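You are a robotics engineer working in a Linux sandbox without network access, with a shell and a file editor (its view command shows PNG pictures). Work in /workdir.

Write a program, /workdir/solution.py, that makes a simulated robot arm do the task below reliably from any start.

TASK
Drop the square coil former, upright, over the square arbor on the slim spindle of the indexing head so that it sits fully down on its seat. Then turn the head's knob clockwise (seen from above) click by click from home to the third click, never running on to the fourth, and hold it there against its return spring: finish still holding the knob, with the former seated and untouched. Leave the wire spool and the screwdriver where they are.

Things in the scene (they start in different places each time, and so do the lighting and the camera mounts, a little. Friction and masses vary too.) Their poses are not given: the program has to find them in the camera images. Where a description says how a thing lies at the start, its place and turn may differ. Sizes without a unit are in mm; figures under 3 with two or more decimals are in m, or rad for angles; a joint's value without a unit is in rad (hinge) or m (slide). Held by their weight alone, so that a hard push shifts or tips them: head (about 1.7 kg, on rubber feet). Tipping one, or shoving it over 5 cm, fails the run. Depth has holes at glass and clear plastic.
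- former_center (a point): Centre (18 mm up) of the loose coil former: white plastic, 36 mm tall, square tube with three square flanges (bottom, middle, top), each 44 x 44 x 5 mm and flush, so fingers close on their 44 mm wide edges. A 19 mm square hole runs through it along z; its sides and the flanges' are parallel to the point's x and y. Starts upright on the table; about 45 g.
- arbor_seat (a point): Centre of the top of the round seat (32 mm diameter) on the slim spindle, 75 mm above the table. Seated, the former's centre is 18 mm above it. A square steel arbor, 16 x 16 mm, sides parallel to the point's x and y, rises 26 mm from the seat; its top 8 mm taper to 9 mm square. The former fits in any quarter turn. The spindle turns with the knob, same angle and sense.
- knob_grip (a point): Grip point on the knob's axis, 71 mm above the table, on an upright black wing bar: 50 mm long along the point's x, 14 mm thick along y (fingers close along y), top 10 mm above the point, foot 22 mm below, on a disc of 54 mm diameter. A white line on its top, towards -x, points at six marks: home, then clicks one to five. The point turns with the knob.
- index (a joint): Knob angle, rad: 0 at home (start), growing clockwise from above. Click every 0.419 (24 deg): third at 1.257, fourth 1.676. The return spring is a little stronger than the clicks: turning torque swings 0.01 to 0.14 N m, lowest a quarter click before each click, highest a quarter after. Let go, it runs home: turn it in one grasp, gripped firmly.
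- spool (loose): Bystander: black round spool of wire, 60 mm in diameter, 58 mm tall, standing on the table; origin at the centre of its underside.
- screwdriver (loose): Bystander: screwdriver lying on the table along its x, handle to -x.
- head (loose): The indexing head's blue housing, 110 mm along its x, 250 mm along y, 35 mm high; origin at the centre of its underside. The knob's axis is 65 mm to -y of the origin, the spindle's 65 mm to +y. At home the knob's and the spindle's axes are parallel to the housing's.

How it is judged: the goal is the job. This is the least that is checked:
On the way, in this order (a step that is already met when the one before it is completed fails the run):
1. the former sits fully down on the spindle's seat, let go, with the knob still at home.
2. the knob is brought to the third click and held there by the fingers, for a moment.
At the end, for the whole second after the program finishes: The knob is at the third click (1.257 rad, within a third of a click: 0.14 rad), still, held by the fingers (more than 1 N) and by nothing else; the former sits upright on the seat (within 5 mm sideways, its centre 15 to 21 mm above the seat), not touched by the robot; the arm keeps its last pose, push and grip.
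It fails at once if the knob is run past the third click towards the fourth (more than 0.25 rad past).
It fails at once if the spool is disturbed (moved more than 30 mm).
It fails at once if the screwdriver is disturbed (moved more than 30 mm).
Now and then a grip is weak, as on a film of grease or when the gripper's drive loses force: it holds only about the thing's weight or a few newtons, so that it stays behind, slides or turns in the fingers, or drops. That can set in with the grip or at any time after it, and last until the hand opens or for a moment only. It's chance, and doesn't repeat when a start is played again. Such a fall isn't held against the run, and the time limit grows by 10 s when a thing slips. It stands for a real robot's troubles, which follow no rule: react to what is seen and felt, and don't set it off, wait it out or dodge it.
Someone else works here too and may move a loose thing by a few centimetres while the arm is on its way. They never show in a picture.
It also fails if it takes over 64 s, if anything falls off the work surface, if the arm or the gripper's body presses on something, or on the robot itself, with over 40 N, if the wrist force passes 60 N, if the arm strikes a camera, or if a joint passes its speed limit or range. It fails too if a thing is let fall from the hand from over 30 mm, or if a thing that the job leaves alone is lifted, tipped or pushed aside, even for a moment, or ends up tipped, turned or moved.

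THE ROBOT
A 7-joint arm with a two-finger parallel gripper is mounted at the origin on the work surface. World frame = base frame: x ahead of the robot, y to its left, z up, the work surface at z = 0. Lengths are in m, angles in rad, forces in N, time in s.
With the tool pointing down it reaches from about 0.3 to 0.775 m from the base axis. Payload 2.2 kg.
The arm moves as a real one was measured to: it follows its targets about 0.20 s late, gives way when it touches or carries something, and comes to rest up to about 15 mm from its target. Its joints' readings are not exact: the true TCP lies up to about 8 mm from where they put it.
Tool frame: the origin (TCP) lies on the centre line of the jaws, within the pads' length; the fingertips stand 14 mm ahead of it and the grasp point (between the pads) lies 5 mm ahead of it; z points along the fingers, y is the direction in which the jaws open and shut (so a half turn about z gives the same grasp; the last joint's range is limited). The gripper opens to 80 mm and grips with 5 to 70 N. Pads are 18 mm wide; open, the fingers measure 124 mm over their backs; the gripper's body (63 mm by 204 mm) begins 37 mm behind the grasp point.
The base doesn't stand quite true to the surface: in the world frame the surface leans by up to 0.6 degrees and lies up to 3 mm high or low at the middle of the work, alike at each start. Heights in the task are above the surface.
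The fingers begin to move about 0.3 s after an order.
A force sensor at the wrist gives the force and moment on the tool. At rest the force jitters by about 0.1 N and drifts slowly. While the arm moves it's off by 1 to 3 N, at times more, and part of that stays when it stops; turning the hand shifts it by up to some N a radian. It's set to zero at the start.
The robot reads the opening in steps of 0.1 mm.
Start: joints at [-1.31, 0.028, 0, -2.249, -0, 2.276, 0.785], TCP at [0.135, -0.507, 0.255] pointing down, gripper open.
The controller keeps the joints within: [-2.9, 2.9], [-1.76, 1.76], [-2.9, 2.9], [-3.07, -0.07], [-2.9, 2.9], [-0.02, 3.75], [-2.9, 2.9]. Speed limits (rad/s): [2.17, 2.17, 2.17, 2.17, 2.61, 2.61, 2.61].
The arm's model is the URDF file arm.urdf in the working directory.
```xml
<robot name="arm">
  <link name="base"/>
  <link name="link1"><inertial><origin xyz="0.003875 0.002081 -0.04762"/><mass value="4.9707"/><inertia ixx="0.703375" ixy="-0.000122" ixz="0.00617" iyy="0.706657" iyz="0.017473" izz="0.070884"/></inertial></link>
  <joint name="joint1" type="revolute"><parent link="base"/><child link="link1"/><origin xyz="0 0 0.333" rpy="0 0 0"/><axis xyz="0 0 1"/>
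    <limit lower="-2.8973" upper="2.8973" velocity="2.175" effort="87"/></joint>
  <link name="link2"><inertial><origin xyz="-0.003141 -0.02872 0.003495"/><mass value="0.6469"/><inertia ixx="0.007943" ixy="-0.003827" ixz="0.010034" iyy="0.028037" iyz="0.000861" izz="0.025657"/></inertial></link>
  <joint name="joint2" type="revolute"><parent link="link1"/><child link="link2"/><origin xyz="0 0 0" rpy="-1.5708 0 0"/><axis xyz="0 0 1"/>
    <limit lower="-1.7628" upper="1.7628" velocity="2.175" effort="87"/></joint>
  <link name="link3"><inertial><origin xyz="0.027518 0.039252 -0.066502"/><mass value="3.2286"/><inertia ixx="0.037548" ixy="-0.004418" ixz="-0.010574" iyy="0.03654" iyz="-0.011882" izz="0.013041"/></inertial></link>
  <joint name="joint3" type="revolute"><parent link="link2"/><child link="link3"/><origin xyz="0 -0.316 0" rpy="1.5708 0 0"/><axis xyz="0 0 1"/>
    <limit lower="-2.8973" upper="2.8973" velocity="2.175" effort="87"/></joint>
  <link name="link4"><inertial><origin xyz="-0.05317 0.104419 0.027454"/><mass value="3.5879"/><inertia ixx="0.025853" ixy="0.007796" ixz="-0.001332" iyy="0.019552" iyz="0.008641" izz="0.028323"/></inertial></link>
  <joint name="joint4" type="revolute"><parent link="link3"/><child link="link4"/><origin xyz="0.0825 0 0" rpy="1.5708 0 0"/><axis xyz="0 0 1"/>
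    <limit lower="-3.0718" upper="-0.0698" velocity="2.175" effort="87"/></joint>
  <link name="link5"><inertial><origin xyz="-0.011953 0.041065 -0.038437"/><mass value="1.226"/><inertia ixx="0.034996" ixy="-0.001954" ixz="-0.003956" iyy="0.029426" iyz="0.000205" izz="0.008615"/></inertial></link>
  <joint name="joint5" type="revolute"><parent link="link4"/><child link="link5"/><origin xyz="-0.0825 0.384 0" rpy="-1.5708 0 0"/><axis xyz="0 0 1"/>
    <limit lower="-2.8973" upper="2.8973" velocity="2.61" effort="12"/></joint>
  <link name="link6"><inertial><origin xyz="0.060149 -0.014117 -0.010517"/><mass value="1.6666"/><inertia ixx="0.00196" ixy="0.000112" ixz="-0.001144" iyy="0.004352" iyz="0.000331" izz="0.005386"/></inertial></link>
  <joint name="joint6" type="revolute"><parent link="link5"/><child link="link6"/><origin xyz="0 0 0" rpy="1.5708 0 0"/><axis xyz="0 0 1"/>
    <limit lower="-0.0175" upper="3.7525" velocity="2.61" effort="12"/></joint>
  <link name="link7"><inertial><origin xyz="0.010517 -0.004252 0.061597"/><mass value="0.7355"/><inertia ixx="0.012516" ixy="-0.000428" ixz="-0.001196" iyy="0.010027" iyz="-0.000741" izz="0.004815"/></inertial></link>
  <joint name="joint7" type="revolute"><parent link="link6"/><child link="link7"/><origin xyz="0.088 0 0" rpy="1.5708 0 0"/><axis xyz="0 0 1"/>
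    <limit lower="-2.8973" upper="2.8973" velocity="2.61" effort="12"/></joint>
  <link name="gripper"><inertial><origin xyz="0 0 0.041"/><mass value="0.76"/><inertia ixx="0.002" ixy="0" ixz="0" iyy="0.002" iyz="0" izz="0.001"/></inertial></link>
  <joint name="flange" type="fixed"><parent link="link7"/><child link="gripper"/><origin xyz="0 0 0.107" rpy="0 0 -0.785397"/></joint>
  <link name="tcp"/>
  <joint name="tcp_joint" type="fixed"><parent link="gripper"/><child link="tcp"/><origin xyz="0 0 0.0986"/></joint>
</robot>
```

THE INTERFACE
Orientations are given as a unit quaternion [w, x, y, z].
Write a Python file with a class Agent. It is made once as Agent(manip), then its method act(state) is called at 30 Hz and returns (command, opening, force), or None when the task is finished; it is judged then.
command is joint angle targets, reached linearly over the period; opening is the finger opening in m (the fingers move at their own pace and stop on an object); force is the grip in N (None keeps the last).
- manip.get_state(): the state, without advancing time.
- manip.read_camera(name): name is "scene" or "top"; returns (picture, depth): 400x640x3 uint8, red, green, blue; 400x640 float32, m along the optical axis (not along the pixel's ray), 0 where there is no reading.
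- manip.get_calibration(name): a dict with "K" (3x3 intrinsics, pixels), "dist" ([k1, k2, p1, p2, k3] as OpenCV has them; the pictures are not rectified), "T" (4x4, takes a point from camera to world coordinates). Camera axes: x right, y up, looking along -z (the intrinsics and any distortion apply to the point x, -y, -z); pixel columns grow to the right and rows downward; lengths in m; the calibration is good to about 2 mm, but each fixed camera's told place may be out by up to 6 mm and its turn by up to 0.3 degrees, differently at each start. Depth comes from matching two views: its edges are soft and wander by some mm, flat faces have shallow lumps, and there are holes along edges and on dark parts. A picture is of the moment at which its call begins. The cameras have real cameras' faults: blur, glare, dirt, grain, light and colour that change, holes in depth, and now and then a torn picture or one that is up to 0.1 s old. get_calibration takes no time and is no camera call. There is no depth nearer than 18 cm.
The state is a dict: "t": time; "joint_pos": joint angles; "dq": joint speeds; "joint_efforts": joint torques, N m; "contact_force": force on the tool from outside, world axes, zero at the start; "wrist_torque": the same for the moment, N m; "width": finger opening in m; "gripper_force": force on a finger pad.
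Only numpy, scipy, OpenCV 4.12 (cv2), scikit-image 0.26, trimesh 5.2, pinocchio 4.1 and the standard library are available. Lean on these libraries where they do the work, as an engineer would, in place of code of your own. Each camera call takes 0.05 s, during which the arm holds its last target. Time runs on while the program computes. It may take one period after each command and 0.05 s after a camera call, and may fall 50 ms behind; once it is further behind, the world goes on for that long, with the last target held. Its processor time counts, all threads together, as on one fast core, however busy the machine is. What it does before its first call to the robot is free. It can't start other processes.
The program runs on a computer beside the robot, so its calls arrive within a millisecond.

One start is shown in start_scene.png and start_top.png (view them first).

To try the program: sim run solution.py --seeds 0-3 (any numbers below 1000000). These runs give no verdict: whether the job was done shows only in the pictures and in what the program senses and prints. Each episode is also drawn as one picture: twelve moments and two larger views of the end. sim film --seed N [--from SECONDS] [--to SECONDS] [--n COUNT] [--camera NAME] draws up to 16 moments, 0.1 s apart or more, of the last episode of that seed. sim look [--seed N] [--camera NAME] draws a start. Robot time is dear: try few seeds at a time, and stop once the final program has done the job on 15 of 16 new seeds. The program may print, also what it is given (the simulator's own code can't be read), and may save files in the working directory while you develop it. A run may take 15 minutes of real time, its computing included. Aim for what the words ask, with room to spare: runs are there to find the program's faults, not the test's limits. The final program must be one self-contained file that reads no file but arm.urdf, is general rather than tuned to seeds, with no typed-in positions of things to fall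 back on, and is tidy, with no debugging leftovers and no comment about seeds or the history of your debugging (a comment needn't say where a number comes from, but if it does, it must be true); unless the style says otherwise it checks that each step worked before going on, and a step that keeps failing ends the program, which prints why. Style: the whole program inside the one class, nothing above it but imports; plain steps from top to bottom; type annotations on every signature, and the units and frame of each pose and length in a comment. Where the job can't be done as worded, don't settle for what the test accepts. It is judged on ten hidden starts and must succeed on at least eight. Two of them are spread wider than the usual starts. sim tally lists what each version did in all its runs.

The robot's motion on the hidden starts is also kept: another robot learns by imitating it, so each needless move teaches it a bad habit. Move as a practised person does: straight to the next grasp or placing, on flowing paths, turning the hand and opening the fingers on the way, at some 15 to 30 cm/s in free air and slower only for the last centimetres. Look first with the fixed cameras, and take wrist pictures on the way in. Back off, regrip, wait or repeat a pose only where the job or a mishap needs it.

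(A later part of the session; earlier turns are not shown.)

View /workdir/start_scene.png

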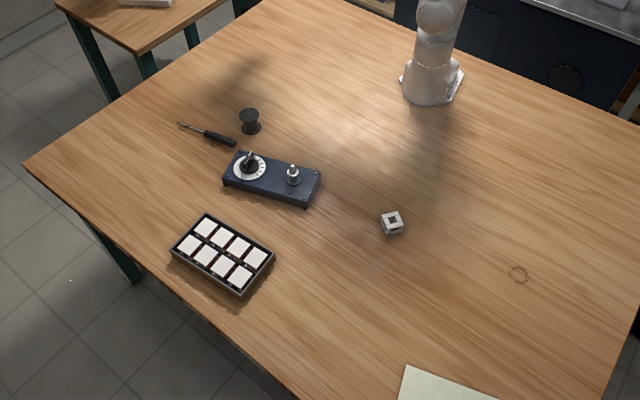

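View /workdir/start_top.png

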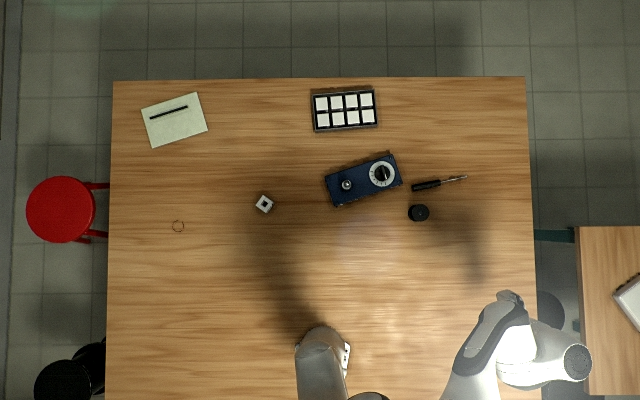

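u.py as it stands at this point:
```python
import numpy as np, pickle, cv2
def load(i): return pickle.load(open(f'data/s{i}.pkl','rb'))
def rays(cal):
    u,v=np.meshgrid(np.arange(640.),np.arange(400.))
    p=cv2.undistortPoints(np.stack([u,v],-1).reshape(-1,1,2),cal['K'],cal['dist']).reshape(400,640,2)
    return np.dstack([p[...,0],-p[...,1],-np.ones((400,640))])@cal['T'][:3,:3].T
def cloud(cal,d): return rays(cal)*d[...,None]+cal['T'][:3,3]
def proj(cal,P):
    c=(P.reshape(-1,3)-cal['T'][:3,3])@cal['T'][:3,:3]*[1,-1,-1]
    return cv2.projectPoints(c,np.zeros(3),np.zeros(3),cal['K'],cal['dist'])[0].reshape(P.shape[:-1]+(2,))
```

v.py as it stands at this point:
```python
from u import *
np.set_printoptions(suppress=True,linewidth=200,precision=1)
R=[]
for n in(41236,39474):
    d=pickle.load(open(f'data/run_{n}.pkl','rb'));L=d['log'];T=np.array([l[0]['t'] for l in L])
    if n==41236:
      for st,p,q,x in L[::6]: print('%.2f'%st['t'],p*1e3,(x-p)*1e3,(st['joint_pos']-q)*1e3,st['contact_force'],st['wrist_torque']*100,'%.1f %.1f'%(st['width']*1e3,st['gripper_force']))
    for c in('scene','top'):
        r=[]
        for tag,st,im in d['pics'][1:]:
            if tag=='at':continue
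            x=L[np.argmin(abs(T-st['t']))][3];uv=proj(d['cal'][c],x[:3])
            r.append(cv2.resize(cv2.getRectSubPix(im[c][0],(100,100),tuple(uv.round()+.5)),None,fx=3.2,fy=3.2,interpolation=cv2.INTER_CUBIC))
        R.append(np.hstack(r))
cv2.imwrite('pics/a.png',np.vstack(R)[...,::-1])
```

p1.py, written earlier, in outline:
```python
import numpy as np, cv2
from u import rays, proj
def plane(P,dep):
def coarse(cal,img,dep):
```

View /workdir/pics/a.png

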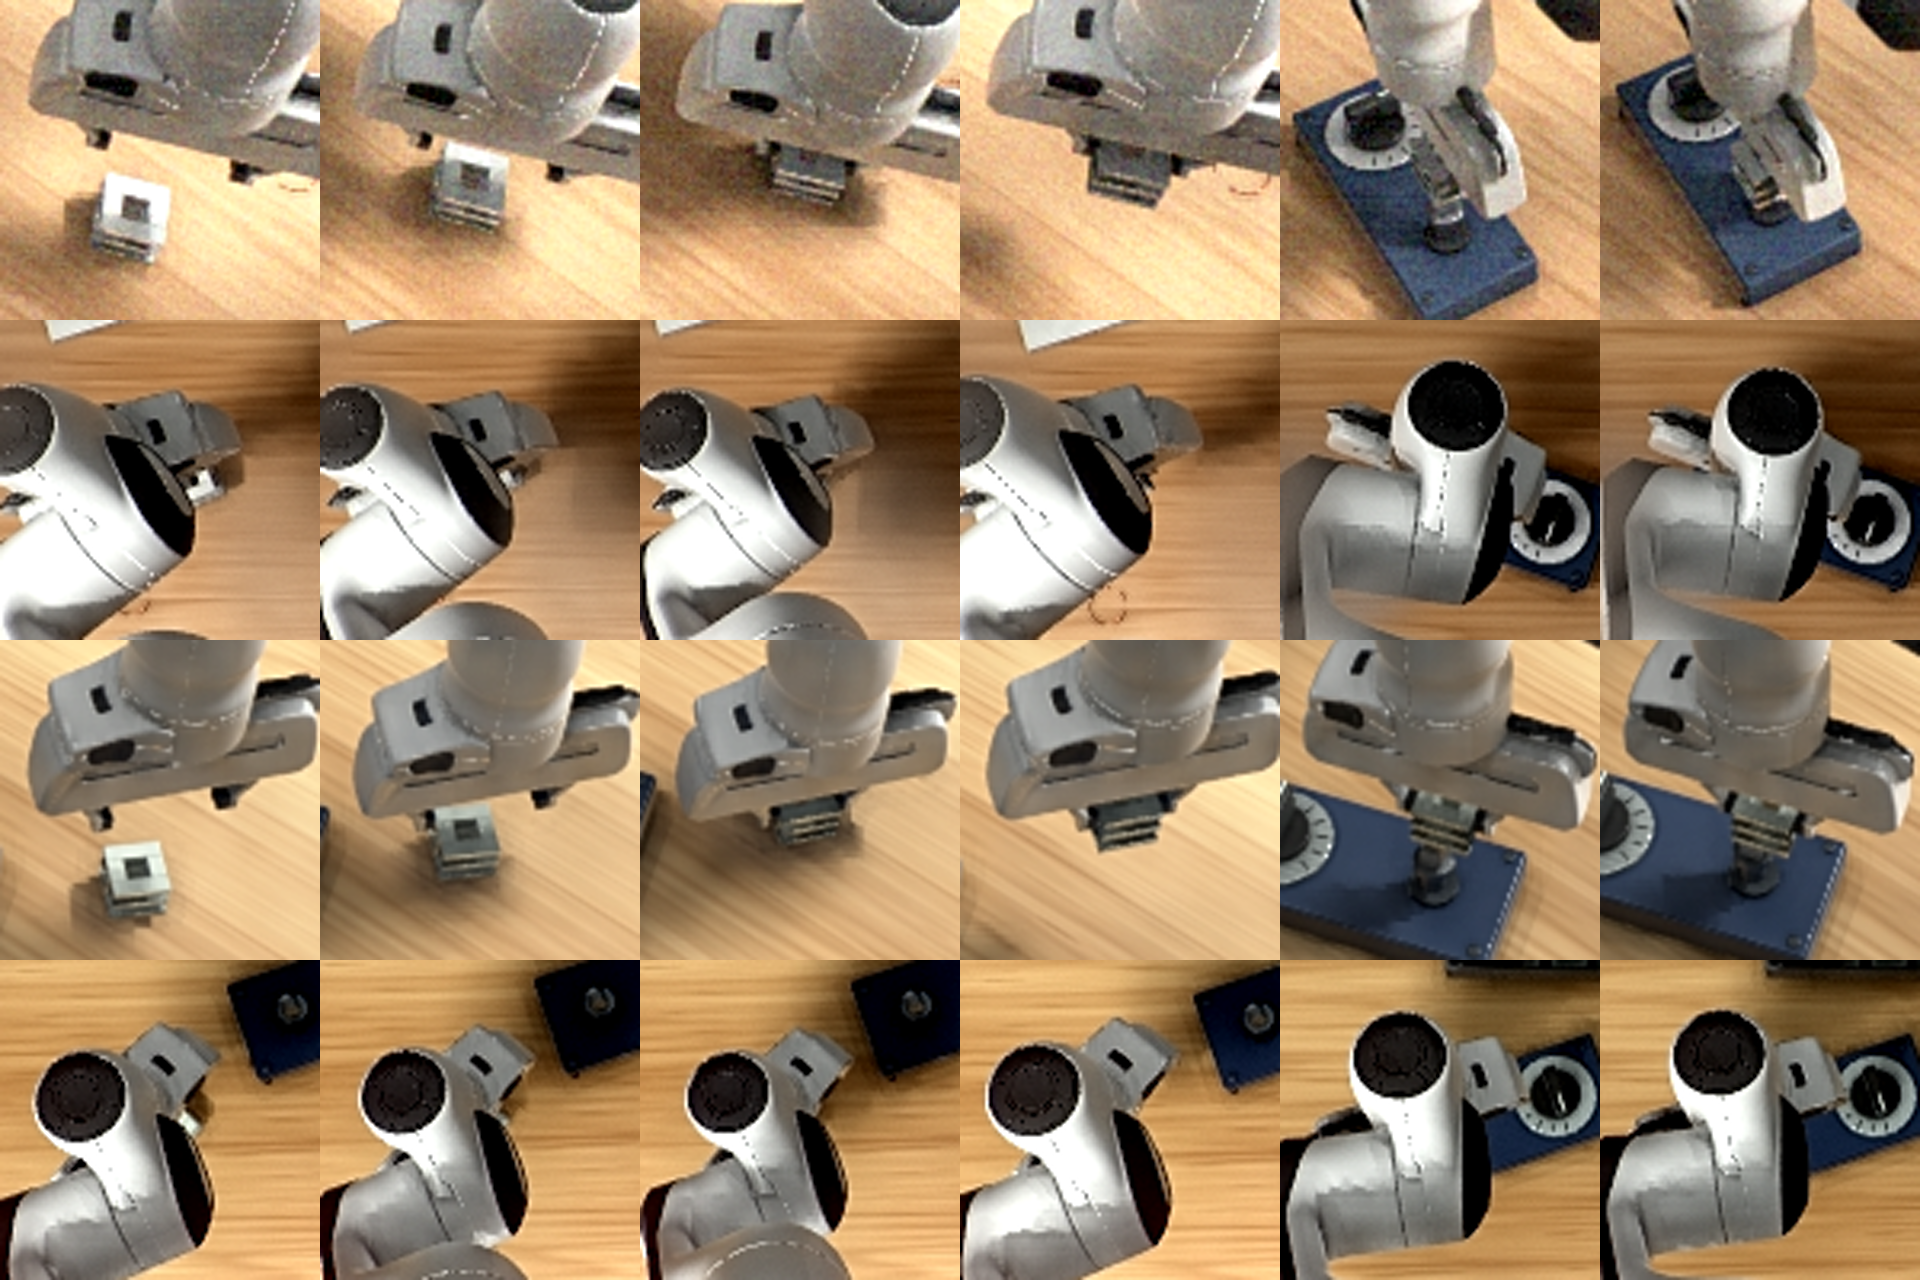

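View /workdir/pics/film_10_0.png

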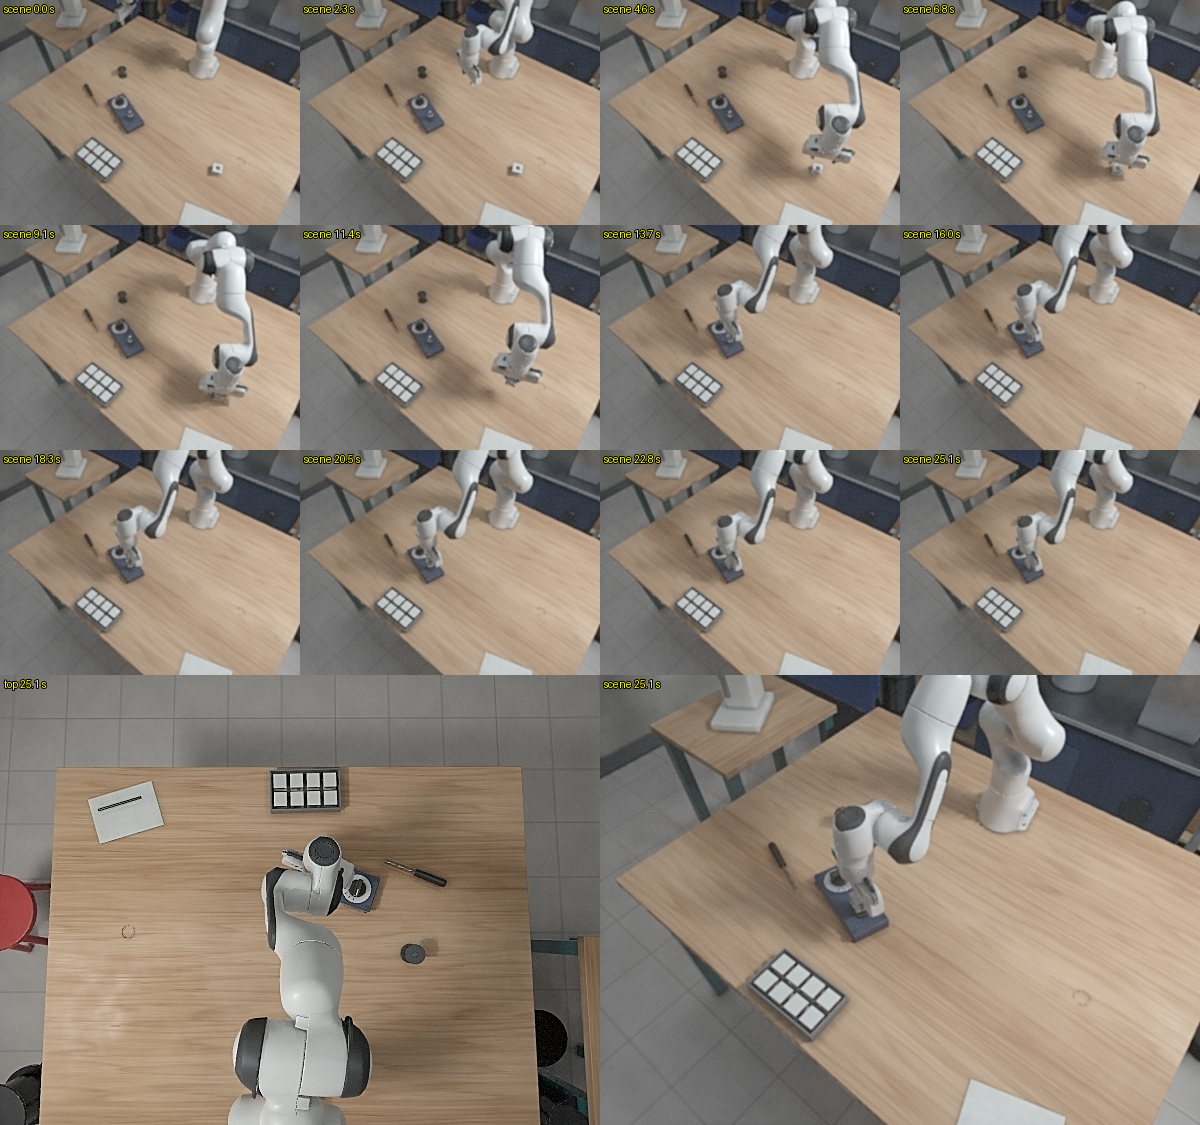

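```bash
cd /workdir; cat > idf.py <<'E'
from u import *
import pinocchio as pin
np.set_printoptions(suppress=True,linewidth=200,precision=2)
M=pin.buildModelFromUrdf('arm.urdf');D=M.createData()
for fr in('tcp','gripper'):
 f=M.getFrameId(fr)
 for lag in(1,2,3,4):
  A=[];b=[];b2=[]
  for n in(41236,39474):
    L=pickle.load(open(f'data/run_{n}.pkl','rb'))['log']
    for i in range(6,560):
        st=L[i][0];q=st['joint_pos'];dq=st['dq'];e=L[i-lag][2]-q
        J=pin.computeFrameJacobian(M,D,q,f,pin.LOCAL_WORLD_ALIGNED);Jt=J[:3].T@J[:3];Jr=J[3:].T@J[3:]
        dd=(L[i+1][0]['dq']-L[i-1][0]['dq'])*15
        a=np.c_[Jr@e,np.diag(e),-Jt@dq,-Jr@dq,-np.diag(dq),-np.diag(np.sign(dq)),-np.diag(dd),Jt@e]
        m=abs(dq)>.02
        A.append(a[m]);b.append((st['joint_efforts']-pin.computeGeneralizedGravity(M,D,q))[m]);b2.append((pin.rnea(M,D,q,dq,dd).copy()-pin.computeGeneralizedGravity(M,D,q))[m])
  A=np.vstack(A);b=np.concatenate(b);b2=np.concatenate(b2)
  x=np.linalg.lstsq(A,b,rcond=None)[0];print(fr,lag,'eff',np.std(A@x-b).round(3),x)
  y=b2-400*A[:,-1];x=np.linalg.lstsq(A[:,:-1],y,rcond=None)[0];print(fr,lag,'dyn',np.std(A[:,:-1]@x-y).round(3),x)
E
python idf.py
cat > v.py <<'E'
from u import *
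R=[]
for n in(41236,39474):
    d=pickle.load(open(f'data/run_{n}.pkl','rb'));L=d['log'];T=np.array([l[0]['t'] for l in L])
    for c in('scene','top'):
        r=[];r2=[]
        for tag,st,im in d['pics']:
            x=L[np.argmin(abs(T-st['t']))][3];uv=proj(d['cal'][c],x[:3]+[0,0,.29]).clip(0,[639,399])
            r.append(cv2.resize(cv2.getRectSubPix(im[c][0],(70,70),tuple(uv.round()+.5)),None,fx=3,fy=3,interpolation=cv2.INTER_CUBIC))
            h=cloud(d['cal'][c],im[c][1])[...,2]-x[2];hh=cv2.applyColorMap(np.clip((h-.26)/.05*255,0,255).astype('u1'),cv2.COLORMAP_TURBO);hh[im[c][1]==0]=0
            r2.append(cv2.resize(cv2.getRectSubPix(hh,(70,70),tuple(uv.round()+.5)),None,fx=3,fy=3,interpolation=0)[...,::-1])
        R+=[np.hstack(r),np.hstack(r2)]
cv2.imwrite('pics/a.png',np.vstack(R)[...,::-1])
np.set_printoptions(suppress=True,linewidth=200,precision=1)
for st,p,q,x in L[-110::3]: print('%.2f'%st['t'],p*1e3,(x)*1e3,st['contact_force'],st['wrist_torque']*100,'%.1f %.1f'%(st['width']*1e3,st['gripper_force']))
E
python v.py
```

View /workdir/pics/a.png

```text
tcp 1 eff 0.275 [ 16.32 102.57  31.35 169.73  18.52   0.    46.36  22.25  28.89   3.26  20.2    7.52  27.89   6.42   0.     7.78   4.16   0.71  -0.02   0.73  -0.22   0.     0.48   0.22   1.62   0.28   1.81   0.62
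   0.     0.44   0.3  245.72]
tcp 1 dyn 0.738 [-11.93 -80.03 -63.25   7.85 -21.32   0.    62.33  -7.61  72.77  -2.27 -14.64 -16.24  36.25  -3.9   -0.    12.48  -1.25  -1.01  -0.99  -0.73   0.41  -0.     0.9   -0.36  -0.57  -1.69   0.14   0.17
   0.     0.57  -0.14]
tcp 2 eff 0.185 [ 14.8  105.1   43.96 128.56  18.97   0.    52.94  10.23  28.13   2.36  17.34   9.8   19.09   5.92  -0.     7.6    1.59   0.57   0.11   0.5   -0.12   0.     0.54   0.01   0.83   0.31   1.29   0.35
   0.     0.33   0.07 287.72]
tcp 2 dyn 0.652 [ -9.36 -79.14 -60.   -54.48 -24.93  -0.    61.63 -13.01  60.68  -1.61 -11.99 -13.13  21.16  -4.13   0.    10.38  -2.11  -0.95  -0.97  -0.99   0.25  -0.     0.91  -0.34  -0.55  -1.34  -0.59  -0.07
   0.     0.39  -0.12]
tcp 3 eff 0.143 [ 13.3   95.59  47.3   75.17  17.1    0.    57.25  -1.53  25.45   1.55  12.66   9.7   10.9    4.79   0.     6.7   -0.27   0.34   0.02   0.14  -0.08   0.     0.56  -0.18   0.08   0.02   0.7    0.03
   0.     0.18  -0.04 328.05]
tcp 3 dyn 0.622 [ -6.54 -73.81 -49.93 -98.86 -25.8    0.    60.22 -16.66  47.78  -1.04  -8.78  -8.9    7.6   -3.58   0.     8.13  -2.32  -0.84  -0.83  -1.09   0.16   0.     0.92  -0.3   -0.53  -0.98  -1.09  -0.21
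   0.     0.22  -0.06]
tcp 4 eff 0.187 [ 13.35  84.78  45.72  25.34  15.28   0.    58.18  -9.77  18.84   1.02   8.37   8.61   2.65   3.68   0.     5.06  -1.04   0.17  -0.15  -0.17  -0.06   0.     0.56  -0.29  -0.49  -0.38   0.19  -0.25
   0.     0.02  -0.04 354.21]
tcp 4 dyn 0.627 [  -3.74  -68.2   -39.52 -130.94  -24.01    0.     58.22  -18.91   34.66   -0.62   -5.88   -5.2    -3.91   -2.61    0.      5.87   -2.08   -0.74   -0.69   -1.11    0.15    0.      0.91   -0.27
   -0.54   -0.78   -1.42   -0.3     0.      0.07    0.01]
gripper 1 eff 0.256 [ 15.    94.66  22.69 167.11  20.74   0.    22.88  17.94  35.92   2.96  18.7    6.18  30.7    6.67   0.     3.55   3.31   0.68  -0.02   0.61  -0.23   0.     0.04   0.14   1.66   0.24   1.68   0.55
   0.     0.16   0.24 283.55]
gripper 1 dyn 0.65 [ -6.07 -75.14 -63.52  20.28 -14.81   0.    31.88  -1.29  71.92  -1.11 -13.91 -15.61  34.03  -2.34   0.     6.32  -0.1   -0.74  -0.75  -0.55   0.29  -0.     0.42  -0.16  -0.43  -1.54   0.12   0.07
   0.     0.21  -0.04]
gripper 2 eff 0.146 [ 14.34  94.83  33.7  126.58  21.7    0.    26.23   8.11  35.29   2.26  15.68   8.46  21.94   6.21  -0.     3.43   1.23   0.54   0.11   0.38  -0.15  -0.     0.07  -0.02   0.88   0.29   1.13   0.27
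   0.     0.11   0.05 334.56]
gripper 2 dyn 0.581 [ -2.83 -74.89 -61.18 -38.51 -17.63   0.    30.4   -5.33  59.87  -0.5  -11.55 -12.71  19.68  -2.63  -0.     4.98  -0.87  -0.69  -0.74  -0.8    0.15   0.     0.44  -0.12  -0.47  -1.27  -0.55  -0.15
   0.     0.14  -0.05]
gripper 3 eff 0.081 [ 14.21  83.27  35.81  73.61  20.6    0.    28.27  -1.47  31.87   1.66  11.02   8.51  13.15   5.15   0.     2.92  -0.27   0.32   0.04   0.04  -0.11   0.     0.08  -0.16   0.13   0.01   0.51  -0.05
   0.     0.05  -0.04 381.64]
gripper 3 dyn 0.565 [  0.24 -71.14 -53.05 -82.05 -17.91   0.    28.63  -9.5   47.14  -0.11  -8.7   -8.84   6.61  -2.25  -0.     3.66  -1.34  -0.61  -0.63  -0.92   0.08   0.     0.46  -0.1   -0.49  -0.98  -1.04  -0.27
   0.     0.08  -0.03]
gripper 4 eff 0.154 [ 15.51  71.53  33.77  23.51  19.65   0.    28.16  -8.89  23.66   1.23   7.01   7.74   3.83   4.06  -0.     2.01  -0.94   0.17  -0.13  -0.25  -0.09  -0.     0.09  -0.24  -0.43  -0.38  -0.01  -0.34
   0.    -0.    -0.04 409.33]
gripper 4 dyn 0.581 [   2.98  -67.04  -44.37 -114.15  -15.68    0.     26.76  -13.22   34.2     0.07   -6.03   -5.35   -4.65   -1.49    0.      2.44   -1.44   -0.52   -0.53   -0.96    0.08    0.      0.46   -0.09
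   -0.53   -0.82   -1.37   -0.34    0.      0.03    0.  ]
18.87 [614.3  72.3 145.  312.5] [613.   71.9 142.3 326.6] [ 0.6  5.3 -0.5] [3.2 2.6 8.6] 43.8 30.0
18.97 [614.3  72.3 145.  312.5] [613.   71.9 142.3 326.6] [ 0.5  5.4 -0.5] [2.8 1.7 8.4] 43.8 30.0
19.07 [614.3  72.3 145.  312.5] [613.   71.9 142.3 326.6] [ 0.5  5.4 -0.4] [3.6 3.5 9.3] 43.8 30.0
19.17 [614.3  72.3 145.  312.5] [613.   71.9 142.3 326.6] [ 0.5  5.3 -0.5] [5.3 1.7 8.5] 43.8 30.0
19.27 [614.3  72.3 145.  312.5] [613.   71.9 142.3 326.6] [ 0.4  5.3 -0.5] [ 3.   2.4 10.1] 43.8 30.0
19.37 [614.3  72.3 145.  312.5] [613.   71.9 142.3 326.6] [ 0.4  5.2 -0.5] [ 3.4  1.3 10.8] 43.8 30.0
19.47 [614.3  72.3 145.  312.5] [613.   71.9 142.3 326.6] [ 0.5  5.3 -0.5] [5.1 1.6 8. ] 43.8 30.0
19.57 [614.3  72.3 144.9 312.4] [613.   71.9 142.3 326.6] [ 0.5  5.3 -0.4] [4.2 4.6 9.4] 43.8 30.0
19.67 [614.3  72.3 144.8 312.4] [613.   71.9 142.3 326.6] [ 0.5  5.4 -0.5] [3.5 2.2 8.1] 43.8 30.0
19.77 [614.3  72.3 144.5 312.3] [613.   71.9 142.3 326.6] [ 0.4  5.3 -0.6] [3.8 2.7 8.8] 43.8 30.0
19.87 [614.3  72.4 144.1 312.2] [613.   71.9 142.3 326.6] [ 0.5  5.4 -0.5] [3.  3.  9.7] 43.8 30.0
19.97 [614.3  72.4 143.5 312.1] [613.   71.9 142.3 326.6] [ 0.6  5.5 -0.4] [4.2 2.7 9.7] 43.8 30.0
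20.07 [614.4  72.4 142.7 311.9] [612.9  71.9 142.1 326.6] [ 0.2  5.3 -0.3] [4.4 1.9 9.3] 43.8 30.0
20.17 [614.4  72.4 141.7 311.6] [612.8  71.9 141.7 326.6] [ 0.4  5.5 -0.5] [5.2 2.6 8.5] 43.8 30.0
20.27 [614.4  72.4 140.5 311.3] [612.6  71.9 141.  326.6] [ 0.8  5.6 -0.6] [2.9 1.8 9.3] 43.8 30.0
20.37 [614.4  72.4 139.1 311. ] [612.3  71.9 140.1 326.6] [ 0.6  5.2 -0.5] [5.5 0.5 7.6] 43.8 30.0
20.47 [614.5  72.4 137.5 310.6] [611.9  71.8 139.  326.6] [ 0.8  5.2 -0.8] [4.8 1.5 9.7] 43.8 30.0
20.57 [614.5  72.4 135.7 310.1] [611.5  71.8 137.7 326.6] [ 0.7  5.1 -0.5] [4.5 0.3 8.9] 43.8 30.0
20.67 [614.6  72.4 133.7 309.7] [611.1  71.7 136.2 326.6] [ 0.6  5.2 -0.4] [5.5 0.8 8.2] 43.8 30.0
20.77 [614.6  72.4 131.5 309.1] [610.6  71.6 134.6 326.5] [ 0.6  5.1 -0.4] [ 5.4 -0.7  8.5] 43.8 30.0
20.87 [614.7  72.5 129.2 308.6] [610.   71.6 132.8 326.3] [ 0.5  4.8 -0.5] [ 5.1 -0.3 10.3] 43.8 30.0
20.97 [614.7  72.5 126.8 308. ] [609.6  71.5 131.5 325.7] [-0.2  5.3  3. ] [ 3.9 15.1  8.7] 43.8 30.0
21.07 [614.8  72.5 124.3 307.3] [609.7  71.5 131.6 325.1] [0.2 5.5 2.7] [ 7.4 10.1  8.5] 43.8 30.0
21.17 [614.8  72.5 121.7 306.7] [609.7  71.5 131.5 324.5] [-0.1  5.5  3.9] [ 7.6 15.   8.9] 43.8 30.0
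21.27 [614.9  72.5 119.  306. ] [609.8  71.5 131.5 323.8] [-0.3  5.5  5. ] [ 4.  24.3  8.8] 43.8 30.0
21.37 [615.   72.5 116.4 305.4] [610.   71.6 131.4 323. ] [-0.7  5.3  6.7] [ 2.1 33.   8.2] 43.8 30.0
21.47 [615.   72.6 113.7 304.7] [610.4  71.6 131.3 322.2] [-1.2  5.2  8.2] [-0.1 38.   7.9] 43.8 30.0
21.57 [615.   72.6 112.8 304.5] [610.7  71.7 131.2 321.3] [-1.7  5.1  9.8] [-0.5 47.7  9.8] 43.8 30.0
21.67 [615.   72.6 112.8 304.5] [611.1  71.7 131.2 320.6] [-1.7  5.3 10.5] [-2.1 49.9  7. ] 43.8 30.0
21.77 [615.   72.6 112.8 304.5] [611.2  71.7 131.2 320.3] [-1.9  5.3 10.5] [-2.4 52.2  6. ] 43.8 30.0
21.87 [615.   72.6 112.8 304.5] [611.2  71.7 131.2 320.1] [-1.9  5.2 10.5] [-1.2 52.   7.6] 43.8 30.0
21.97 [615.   72.6 112.8 304.5] [611.2  71.7 131.2 320. ] [-1.8  5.4 10.4] [-2.3 51.4  6.4] 43.8 30.0
22.07 [615.   72.6 112.8 304.5] [611.2  71.7 131.2 320. ] [-1.7  5.4 10.4] [-2.1 53.4  6.4] 43.8 30.0
22.17 [615.   72.6 112.8 304.5] [611.2  71.7 131.2 320. ] [-1.7  5.3 10.4] [-2.4 52.   6. ] 43.8 30.0
22.27 [615.   72.6 112.8 304.5] [611.2  71.7 131.2 320. ] [-1.7  5.3 10.3] [-2.6 51.1  8. ] 43.8 30.0
22.37 [615.   72.6 112.8 304.5] [611.2  71.7 131.2 320. ] [-1.8  5.4 10.4] [-0.7 53.5  5.8] 43.8 30.0
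22.47 [615.   72.6 112.8 304.5] [611.2  71.7 131.2 320. ] [-1.9  5.4 10.5] [-1.3 51.6  8.3] 43.8 30.0
```

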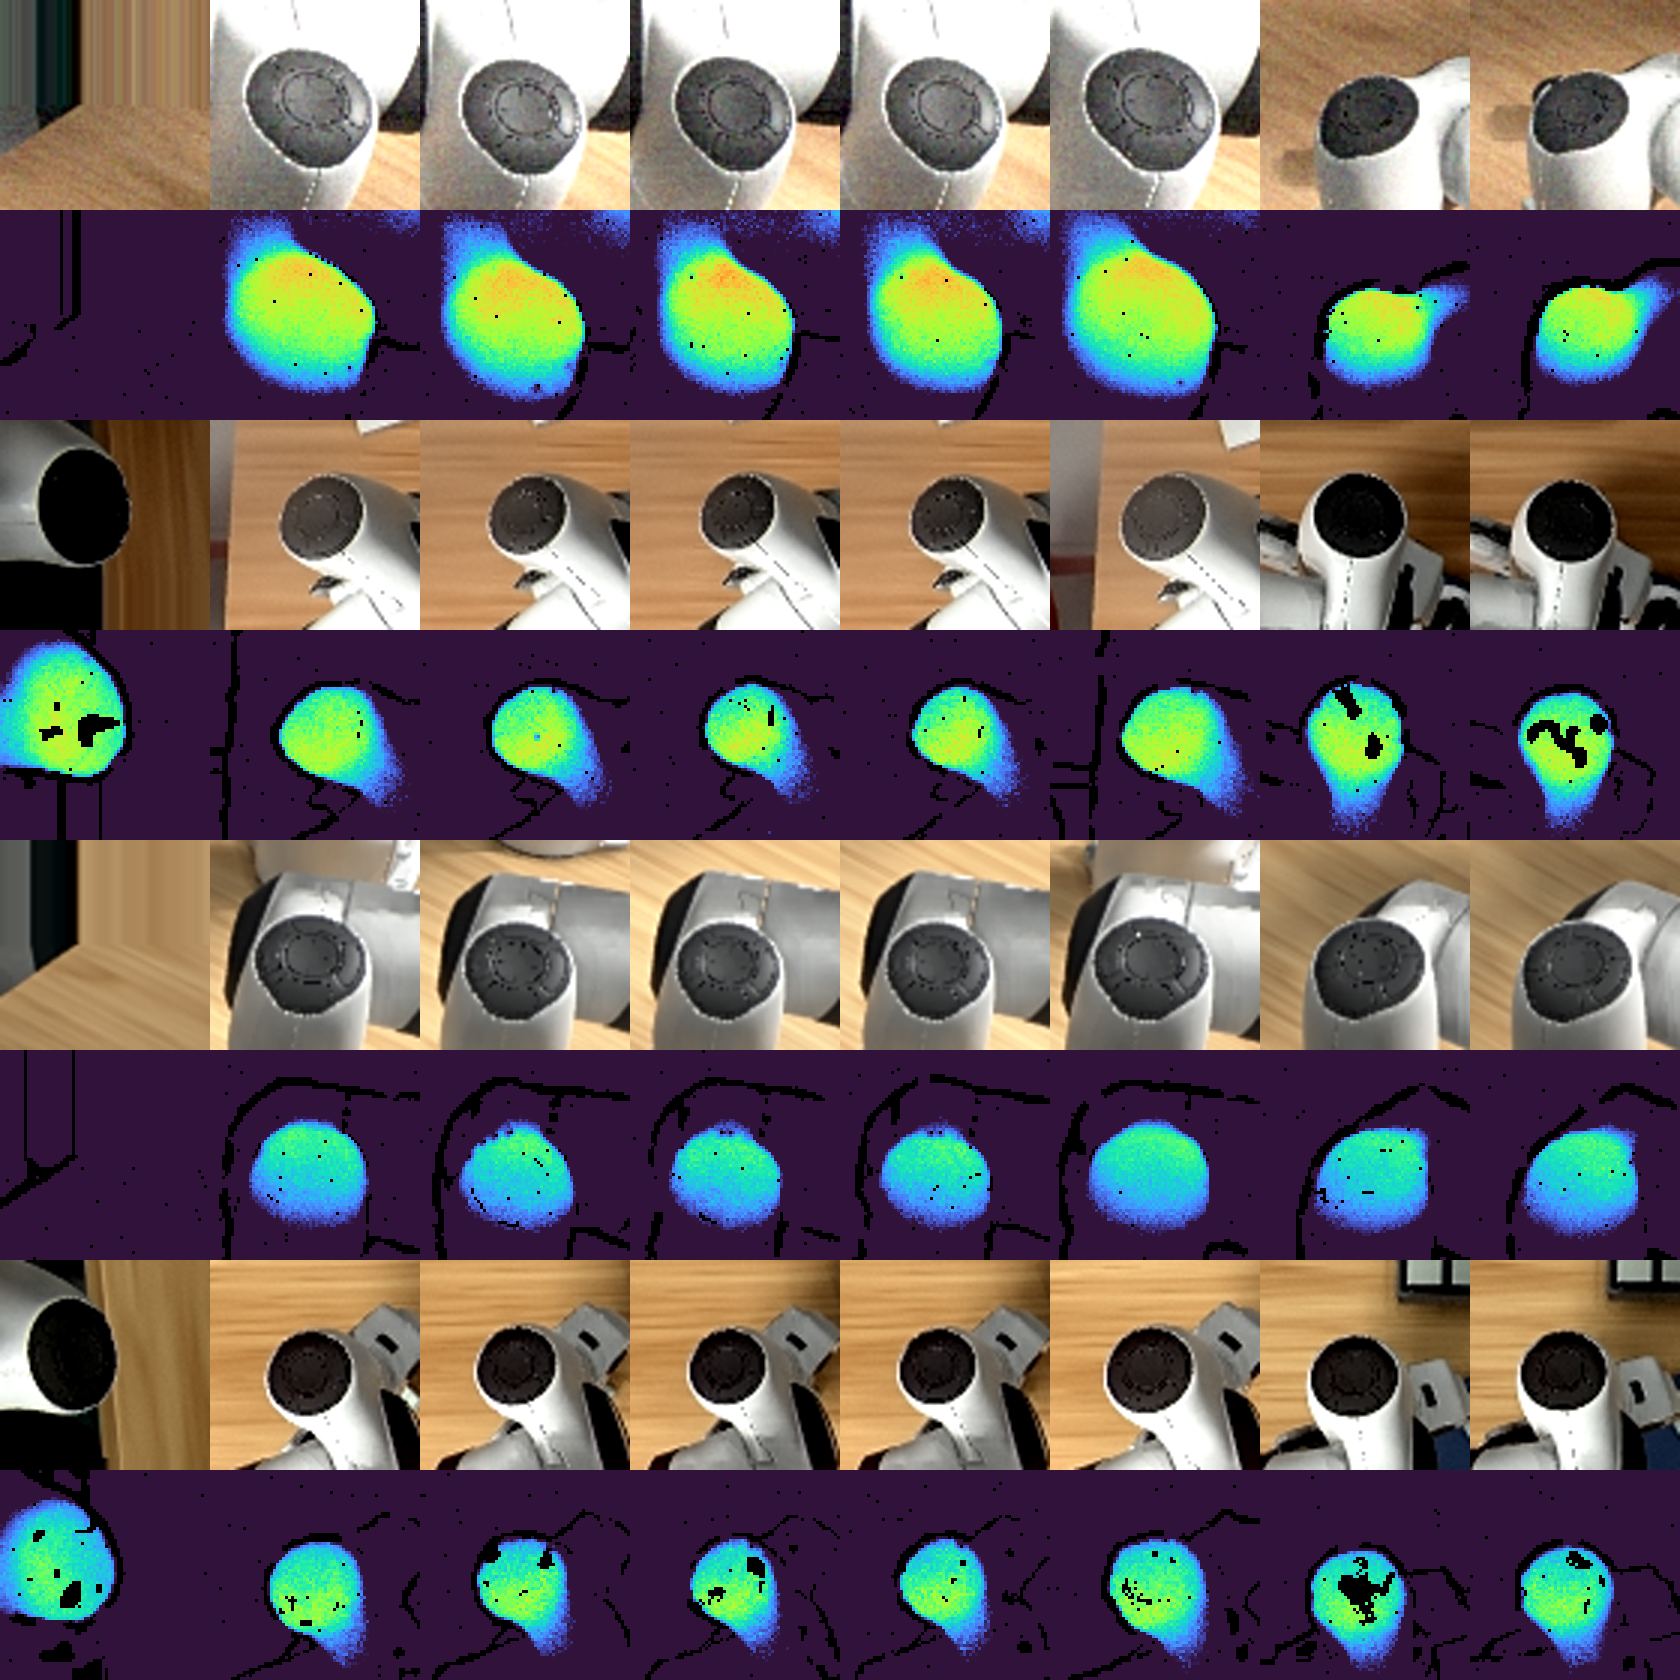

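```bash
cd /workdir; cat > armsim.py <<'E'
from u import *
import pinocchio as pin
np.set_printoptions(suppress=True,linewidth=200,precision=2)
M=pin.buildModelFromUrdf('arm.urdf');D=M.createData();f=M.getFrameId('gripper');ft=M.getFrameId('tcp')
Kq=np.array([40,30,50,25,35,25,10.]);Dq=np.array([4,6,5,5,3,2,1.]);Kx=np.array([400]*3+[15]*3);Dx=np.array([37]*3+[2]*3)
def fk(q): pin.framesForwardKinematics(M,D,q);return D.oMf[ft].translation.copy()
class Arm:
    def __init__(s,q,fr,delay=.07): s.q=q.copy();s.v=np.zeros(7);s.fr=fr;s.buf=[q.copy()]*int(delay*300);s.last=q.copy()
    def step(s,c):
        J=pin.computeFrameJacobian(M,D,s.q,f,pin.LOCAL_WORLD_ALIGNED);K=J.T*Kx@J+np.diag(Kq);B=J.T*Dx@J+np.diag(Dq)
        H=pin.crba(M,D,s.q)+.1*np.eye(7);dt=1/300
        for i in range(10):
            s.buf.append(s.last+(c-s.last)*(i+1)/10);t=K@(s.buf.pop(0)-s.q);v=s.v
            for k in range(3): v=np.linalg.solve(H+dt*(B+np.diag(s.fr/np.maximum(abs(v),3e-4))),H@s.v+dt*t)
            s.v=v;s.q=s.q+dt*v
        s.last=c.copy()
L=pickle.load(open('data/run_41236.pkl','rb'))['log'][:600]
E=np.array([l[0]['joint_efforts']-pin.computeGeneralizedGravity(M,D,l[0]['joint_pos']) for l in L]);V=np.array([l[0]['dq'] for l in L])
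for j in range(7): print(j,[np.median(E[(s*V[:,j]>.005)&(s*V[:,j]<.3),j]).round(2) for s in(1,-1)])
fr=np.array([1.0,1.1,.9,1.4,.6,.4,.3])
a=Arm(L[0][0]['joint_pos'],fr);e=[]
for st,p,q,x in L: e.append(fk(a.q)-x[:3]);a.step(q)
print('model err',np.std(e,0)*1e3)
for kp,ki in((0,0),(0,3),(.5,3),(1,3),(1,5),(1,7),(1.5,5),(1.5,8),(2,6)):
    a=Arm(L[0][0]['joint_pos'],fr);I=np.zeros(7);e=[];m=a.q.copy()
    for i,(st,p,q,x) in enumerate(L):
        r=L[max(i-7,0)][2];er=r-a.q;I=np.clip(I+ki*er/30,-.05,.05);e.append(fk(a.q)-fk(r));a.step(q+kp*er+I)
    e=np.array(e)*1e3;print(kp,ki,'desc',abs(e[150:225]).max(0),'rest',abs(e[235:260]).max(0),'hover',abs(e[380:400]).max(0),'slow',abs(e[575:]).max(0),'all',abs(e).max(0))
E
python armsim.py 2>&1 | grep -v -i warn
```

```text
  return _methods._mean(a, axis=axis, dtype=dtype,
  ret = ret.dtype.type(ret / rcount)
0 [np.float64(1.21), np.float64(-0.18)]
1 [np.float64(-0.18), np.float64(-2.73)]
2 [np.float64(1.15), np.float64(-1.39)]
3 [np.float64(1.6), np.float64(-0.14)]
4 [np.float64(-0.28), np.float64(nan)]
5 [np.float64(0.55), np.float64(-0.59)]
6 [np.float64(0.44), np.float64(-0.4)]
model err [0.89 1.86 1.74]
0 0 desc [7.19 7.6  5.34] rest [4.32 5.55 2.51] hover [6.76 0.78 1.47] slow [4.92 1.33 3.55] all [14.99 13.01 12.59]
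0 3 desc [3.71 3.29 8.85] rest [2.82 2.61 1.56] hover [4.12 1.44 2.15] slow [2.07 1.08 1.65] all [15.37 10.31 11.6 ]
0.5 3 desc [5.11 3.92 8.83] rest [1.59 1.95 0.69] hover [0.95 2.24 1.15] slow [1.24 0.45 3.86] all [13.31  6.22  8.83]
1 3 desc [ 5.09  5.1  10.43] rest [1.72 1.68 1.07] hover [0.94 2.22 0.82] slow [1.28 0.21 3.13] all [11.45  6.89 10.43]
1 5 desc [ 4.89  3.98 11.28] rest [0.89 1.47 1.43] hover [2.94 1.   0.96] slow [1.88 0.44 1.83] all [ 9.99  6.46 13.89]
1 7 desc [80.64 90.1  55.32] rest [95.83 68.58 97.76] hover [ 76.83 209.86  20.36] slow [126.72 314.55   1.85] all [126.72 314.55 108.07]
1.5 5 desc [1038.34 1082.98  323.81] rest [1372.72 1234.53  447.55] hover [1056.54  781.79  590.67] slow [1207.35  735.18 1058.47] all [1486.36 1238.11 1098.85]
1.5 8 desc [1267.3  1225.93  482.56] rest [1234.92 1221.33 1057.95] hover [1106.59  655.84  937.31] slow [1407.06  723.69 1116.61] all [1495.79 1225.93 1222.15]
2 6 desc [1381.86 1210.31 1010.86] rest [1292.81 1016.93  942.71] hover [843.05 407.64 744.63] slow [1179.87  658.62  984.88] all [1454.54 1243.39 1098.19]
```

```bash
cd /workdir; sed -i '/^E=np.array/,$d' armsim.py; sed -i 's/t=K@(s.buf.pop(0)-s.q)/t=K@(s.buf.pop(0)-s.q)-np.array([.5,-1.45,-.1,.73,0,0,0])/' armsim.py; cat > as2.py <<'E'
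from armsim import *
fr=np.array([.7,1.25,1.25,.87,.8,.57,.42])
for dl in(.03,.05,.07,.09):
  a=Arm(L[0][0]['joint_pos'],fr,dl);e=[]
  for st,p,q,x in L: e.append(fk(a.q)-x[:3]);a.step(q)
  print(dl,'model err',np.std(e,0)*1e3)
Q=np.array([l[2] for l in L]);V=np.diff(Q,axis=0,prepend=Q[:1])*30;A=np.diff(V,axis=0,prepend=V[:1])*30
for kp,ki,ff,fa in((0,0,1,0),(0,2,0,0),(0,2,.8,0),(0,2,.8,1),(.3,2,.8,0),(.3,3,.8,0),(.3,3,.8,1),(.5,3,.8,1),(.3,3,1.2,1),(.5,4,.6,1)):
    a=Arm(L[0][0]['joint_pos'],fr,.06);I=np.zeros(7);e=[]
    for i,q in enumerate(Q):
        J=pin.computeFrameJacobian(M,D,q,f,pin.LOCAL_WORLD_ALIGNED);K=J.T*Kx@J+np.diag(Kq);B=J.T*Dx@J+np.diag(Dq)
        r=Q[max(i-3,0)];er=r-a.q;I=np.clip(I+ki*er/30,-.05,.05);e.append(fk(a.q)-fk(r));a.step(q+kp*er+I+np.linalg.solve(K,B@V[i]+ff*fr*np.tanh(V[i]/.01)+fa*pin.crba(M,D,q)@A[i]))
    e=np.array(e)*1e3;print(kp,ki,ff,fa,'desc',abs(e[150:225]).max(0),'rest',abs(e[235:260]).max(0),'hover',abs(e[380:400]).max(0),'slow',abs(e[575:]).max(0),'all',abs(e).max(0))
E
python as2.py
```

```text
0.03 model err [2.07 7.28 2.96]
0.05 model err [1.46 4.19 2.27]
0.07 model err [1.35 1.52 1.74]
0.09 model err [1.85 2.72 1.56]
0 0 1 0 desc [ 1.94  1.68 16.59] rest [1.33 0.74 7.46] hover [1.07 3.13 5.89] slow [0.65 0.74 4.89] all [ 6.92 13.37 16.59]
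0 2 0 0 desc [ 5.27  4.67 15.02] rest [0.41 0.32 1.3 ] hover [1.12 4.31 0.51] slow [2.58 0.77 4.24] all [11.37  9.91 16.77]
0 2 0.8 0 desc [ 3.46  3.11 17.29] rest [0.16 0.69 0.57] hover [4.49 5.55 2.51] slow [0.85 0.25 2.43] all [ 7.41 11.19 17.78]
0 2 0.8 1 desc [2.62 2.6  5.84] rest [1.52 1.1  1.38] hover [0.9  1.89 0.09] slow [1.85 0.22 3.43] all [5.55 5.25 5.84]
0.3 2 0.8 0 desc [ 3.21  2.65 17.47] rest [1.44 1.74 0.56] hover [3.16 3.16 1.91] slow [0.74 0.45 1.26] all [ 5.17  9.04 17.47]
0.3 3 0.8 0 desc [ 4.23  3.8  19.64] rest [1.04 0.95 0.65] hover [3.33 3.28 0.49] slow [1.72 0.44 2.83] all [ 6.12  7.87 19.64]
0.3 3 0.8 1 desc [4.12 3.43 6.17] rest [0.55 0.44 1.04] hover [0.7  0.49 0.22] slow [1.96 0.66 2.94] all [4.41 4.21 6.17]
0.5 3 0.8 1 desc [3.41 2.85 5.53] rest [0.41 0.28 0.14] hover [0.68 0.71 0.28] slow [1.35 0.5  3.03] all [3.41 2.85 5.53]
0.3 3 1.2 1 desc [3.12 2.88 6.09] rest [0.41 0.4  0.3 ] hover [1.92 1.1  0.48] slow [1.42 0.18 2.09] all [4.65 2.88 6.09]
0.5 4 0.6 1 desc [4.41 3.66 5.26] rest [0.1  0.35 0.49] hover [0.62 0.53 0.73] slow [1.08 0.39 1.4 ] all [4.41 3.66 5.26]
```

```bash
cd /workdir; cat > vis.py <<'E'
from types import SimpleNamespace
import cv2
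import numpy as np
import pinocchio as pin
from scipy.ndimage import map_coordinates
from scipy.spatial.transform import Rotation

class Vis:
    UP = np.array([0.0, 0.0, 1.0])
    DIAL_RADIUS, DIAL_Z = 0.044, 0.036
    def spin(self, yaw):
        return pin.utils.rotate("z", yaw)

    def level_camera(self, cal, depth):
        grid = np.mgrid[:depth.shape[0], :depth.shape[1]][::-1].reshape(2, -1).T
        flat = cv2.undistortPoints(grid.astype(np.float32)[:, None], cal["K"], cal["dist"])[:, 0]
        axes, eye = cal["T"][:3, :3] * [1, -1, -1], cal["T"][:3, 3]
        rays = (np.c_[flat, np.ones(len(flat))] @ axes.T).reshape(*depth.shape, 3)
        middle = np.array([0.5, 0.0, 0.0])
        points = (eye + rays * depth[..., None] - middle)[::2, ::2].reshape(-1, 3)
        points = points[np.all(np.abs(points) < [0.3, 0.55, 0.025], axis=1)]
        for _ in range(4):
            design = np.c_[points[:, :2], np.ones(len(points))]
            plane = np.linalg.lstsq(design, points[:, 2], rcond=None)[0]
            miss = points[:, 2] - design @ plane
            points = points[np.abs(miss) < 2.5 * miss.std()]
        lean = np.array([plane[1], -plane[0], 0.0])
        level = pin.exp3(-lean)
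        return SimpleNamespace(K=cal["K"], dist=cal["dist"], lean=lean, axes=level @ axes, rays=rays @ level.T,
            eye=level @ (eye - middle - plane[2] * self.UP) + middle)

    def view(self, cam, img, depth):
        height = np.where(depth > 0, cam.eye[2] + cam.rays[..., 2] * depth, np.nan).astype(np.float32)
        return SimpleNamespace(**vars(cam), shade=(img[..., 1:] @ [0.4, 0.6]).astype(np.float32), depth=depth, height=height)

    def sample(self, view, layer, points, order=1):
        local = (points.reshape(-1, 3) - view.eye) @ view.axes
        pixels = cv2.projectPoints(local, np.zeros(3), np.zeros(3), view.K, view.dist)[0][:, 0]
        return map_coordinates(layer, pixels.T[::-1], order=order, cval=np.nan).reshape(points.shape[:-1])

    def fit_edges(self, views, points, bright, pivot, free, reach):
        rows, gaps, weights = [], [], []
        steps = np.arange(-reach - 0.0015, reach + 0.0016, 0.0005)
        for view in views:
            profile = self.sample(view, view.shade, points[:, None] + steps[:, None] * bright[:, None])
            rise = np.nan_to_num(profile[:, 6:] - profile[:, :-6])
            rise = cv2.GaussianBlur(rise, (7, 1), 1.5)
            seen = points + steps[3:-3][rise.argmax(axis=1), None] * bright
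            normal = np.cross(np.cross(bright, self.UP), seen - view.eye)
            normal /= np.linalg.norm(normal, axis=1, keepdims=True)
            rows.append(np.c_[normal, np.cross(points - pivot, normal)[:, 2]])
            gaps.append(np.sum(normal * (seen - points), axis=1))
            weights.append(np.clip(rise.max(axis=1) / 25, 0, 1))
        rows, gaps, weights = np.vstack(rows) * free, np.concatenate(gaps), np.concatenate(weights)
        shift = np.zeros(4)
        for scale in np.geomspace(reach, 0.0007, 7):
            w = weights / (1 + ((gaps - rows @ shift) / scale) ** 2)
            shift = np.linalg.lstsq(rows * w[:, None] ** .5, gaps * w ** .5, rcond=None)[0]
        self.res=gaps - rows @ shift; self.res*=np.sign(np.sum(rows[:,:2]*np.tile(bright[:,:2],(len(views),1)),1))
        return shift, float(np.mean(weights * (np.abs(gaps - rows @ shift) < 0.0015)))

    def box(self, half_x, half_y, count):
        run = np.linspace(-0.8, 0.8, count)
        points = np.vstack([np.c_[np.ones(count), run, 0 * run] @ self.spin(k * np.pi / 2).T for k in range(4)])
        return points * [half_x, half_y, 0], np.repeat([[1., 0, 0], [0, 1, 0], [-1, 0, 0], [0, -1, 0]], count, axis=0)
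    def circle(self,n=48):
        a=np.arange(n)*2*np.pi/n; return np.c_[np.cos(a),np.sin(a),0*a]
    def fit_former(self, view, pose):
        outer, out = self.box(.022,.022,9); hole, hout = self.box(.0095,.0095,4)
        for reach in (.004,.0025):
            R=self.spin(pose[3]); P=np.vstack([outer,hole])@R.T+pose[:3]; B=np.vstack([-out,hout])@R.T
            s,g=self.fit_edges([view],P,B,pose[:3],[1,1,0,1],reach); pose=pose+s
        return pose,g
    def fit_head(self, view, pose):
        c=self.circle()
        for reach in (.005,.0025):
            s,g=self.fit_edges([view],pose[:3]+c*self.DIAL_RADIUS,-c,pose[:3],[1,1,0,0],reach); pose=pose+s
        self.dr=-np.median(self.res)
        P0,B0=self.box(.055,.125,24);p=pose.copy()
        for reach in (.007,.003):
            R=self.spin(p[3]); P=(P0+[0,.065,-.001])@R.T+p[:3];B=B0@R.T
            k=np.sum(B*(view.eye-P),1)<.2*view.eye[2]
            s,g2=self.fit_edges([view],P[k],B[k],p[:3],[1,1,0,1],reach); p=p+s
        self.dp=p-pose
        return np.r_[pose[:3],p[3]],g,g2
E
cat > tv.py <<'E'
from vis import *; from u import load; from p1 import coarse
np.set_printoptions(suppress=True,linewidth=220,precision=1)
V=Vis()
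for i in range(8):
    d=load(i);o={}
    for c in('top','scene'):
        cam=V.level_camera(d[c+'_cal'],d[c][0][1]);k=coarse(d[c+'_cal'],*d[c][0]);F=[];H=[];S=[]
        for fr in d[c]:
            v=V.view(cam,*fr);f,g=V.fit_former(v,np.r_[k['former'][:2],.036,k['former'][2]]);f[3]%=np.pi/2;F.append(f)
            h=k['head'];p=np.r_[np.r_[h[:2],.036]+V.spin(h[2])@[0,-.065,0],h[2]];p,g1,g2=V.fit_head(v,p);H.append(p)
            cc=V.circle();a=p[:3]+V.spin(p[3])@[0,.13,.039];S.append(V.fit_edges([v],a+cc*.016,-cc,a,[1,1,0,0],.003)[0][:2])
        o[c]=(np.mean(F,0),np.mean(H,0))
        print(i,c,'Fsd',np.std(F,0)*1e3,'Hsd',np.std(H,0)*1e3,'g %.2f %.2f %.2f dr %.1f'%(g,g1,g2,V.dr*1e3),V.dp[:2]*1e3,'seat',np.mean(S,0)*1e3,'dial z %.1f'%(1e3*np.nanmedian(V.sample(v,v.height,p[:3]+cc*.038))))
    print('   diff F',(o['top'][0]-o['scene'][0])*1e3,'H',(o['top'][1]-o['scene'][1])*1e3)
E
python tv.py
```

```text
0 top Fsd [0.  0.  0.  2.2] Hsd [0.  0.  0.  1.4] g 0.96 1.00 0.46 dr -0.2 [-1. -0.] seat [-0.3  0.4] dial z 39.6
0 scene Fsd [0.1 0.1 0.  4.6] Hsd [0.  0.  0.  1.4] g 0.98 0.89 1.00 dr 0.1 [4.5 3.8] seat [1.9 2.2] dial z 40.9
   diff F [10.1 -0.1  0.   7.3] H [12.5  1.2  0.   1.2]
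1 top Fsd [0.  0.  0.  1.9] Hsd [0.  0.  0.  0.3] g 0.96 1.00 0.63 dr 0.0 [-1.3 -0.3] seat [-0.9  0. ] dial z 39.2
1 scene Fsd [0.  0.  0.  2.1] Hsd [0.  0.  0.  0.2] g 0.90 0.95 0.65 dr -0.0 [ 5.2 -2. ] seat [0.9 1.4] dial z 38.9
   diff F [-5.9  7.9  0.  12.4] H [-3.8  9.7  0.   2.4]
2 top Fsd [0.  0.1 0.  3.6] Hsd [0.1 0.  0.  1. ] g 0.96 0.87 0.47 dr -0.3 [-0.9  0.5] seat [0.6 0.1] dial z 40.5
2 scene Fsd [0.1 0.  0.  1.2] Hsd [0.  0.  0.  0.5] g 1.00 0.82 0.98 dr 0.1 [4.2 4.3] seat [2.1 2.2] dial z 39.6
   diff F [ 7.6 -4.7  0.  -6.2] H [11.1 -3.2  0.   2.4]
3 top Fsd [0.  0.  0.  1.5] Hsd [0.  0.  0.  0.8] g 0.94 1.00 0.51 dr -0.4 [-1.9 -0.3] seat [-1.5 -0.8] dial z 38.6
3 scene Fsd [0.  0.  0.  0.7] Hsd [0.  0.  0.  0.4] g 1.00 0.84 0.97 dr 0.1 [3.7 4.1] seat [2. 2.] dial z 38.4
   diff F [ 0.3 -3.7  0.  -9.9] H [  1.4   0.1   0.  -13.1]
4 top Fsd [0.  0.  0.  1.6] Hsd [0.  0.1 0.  1. ] g 0.88 0.96 0.36 dr -0.5 [-0.3 -0.6] seat [-0.6  0.3] dial z 38.8
4 scene Fsd [0. 0. 0. 3.] Hsd [0.  0.  0.  0.3] g 1.00 0.94 0.88 dr 0.1 [4.6 3. ] seat [-0.2  1.3] dial z 39.5
   diff F [ 0.8 -1.   0.   4.2] H [1.1 0.3 0.  1.7]
5 top Fsd [0.  0.  0.  1.3] Hsd [0.  0.  0.  0.8] g 0.94 1.00 0.68 dr -0.2 [-0.5 -0.5] seat [-0.5  0.3] dial z 38.9
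5 scene Fsd [0.1 0.  0.  3.7] Hsd [0.  0.  0.  0.9] g 1.00 0.98 0.92 dr -0.1 [4.2 2.8] seat [1.9 1.1] dial z 39.9
   diff F [-1.   4.   0.  14.9] H [-0.6  4.   0.  -5.7]
6 top Fsd [0.  0.  0.  4.5] Hsd [0.  0.1 0.  2. ] g 1.00 0.96 0.65 dr -0.0 [0.4 0.7] seat [-0.5  0.9] dial z 39.4
6 scene Fsd [0.  0.  0.  2.3] Hsd [0.1 0.1 0.  0.8] g 0.98 0.91 0.96 dr 0.0 [4.8 4.3] seat [1.6 1.5] dial z 39.8
   diff F [-8.2 -3.   0.   7. ] H [-6.6 -3.7  0.  -4.2]
7 top Fsd [0. 0. 0. 2.] Hsd [0. 0. 0. 1.] g 0.96 0.96 0.49 dr -0.1 [-1.5 -0.4] seat [-0.4  0.3] dial z 39.1
7 scene Fsd [0.  0.  0.  0.5] Hsd [0.  0.  0.  0.6] g 0.99 0.93 0.82 dr 0.0 [-6.   4.9] seat [1.7 1.1] dial z 39.6
   diff F [  0.9  -5.4   0.  -15.9] H [ 5.7 -3.8  0.   1.4]
```

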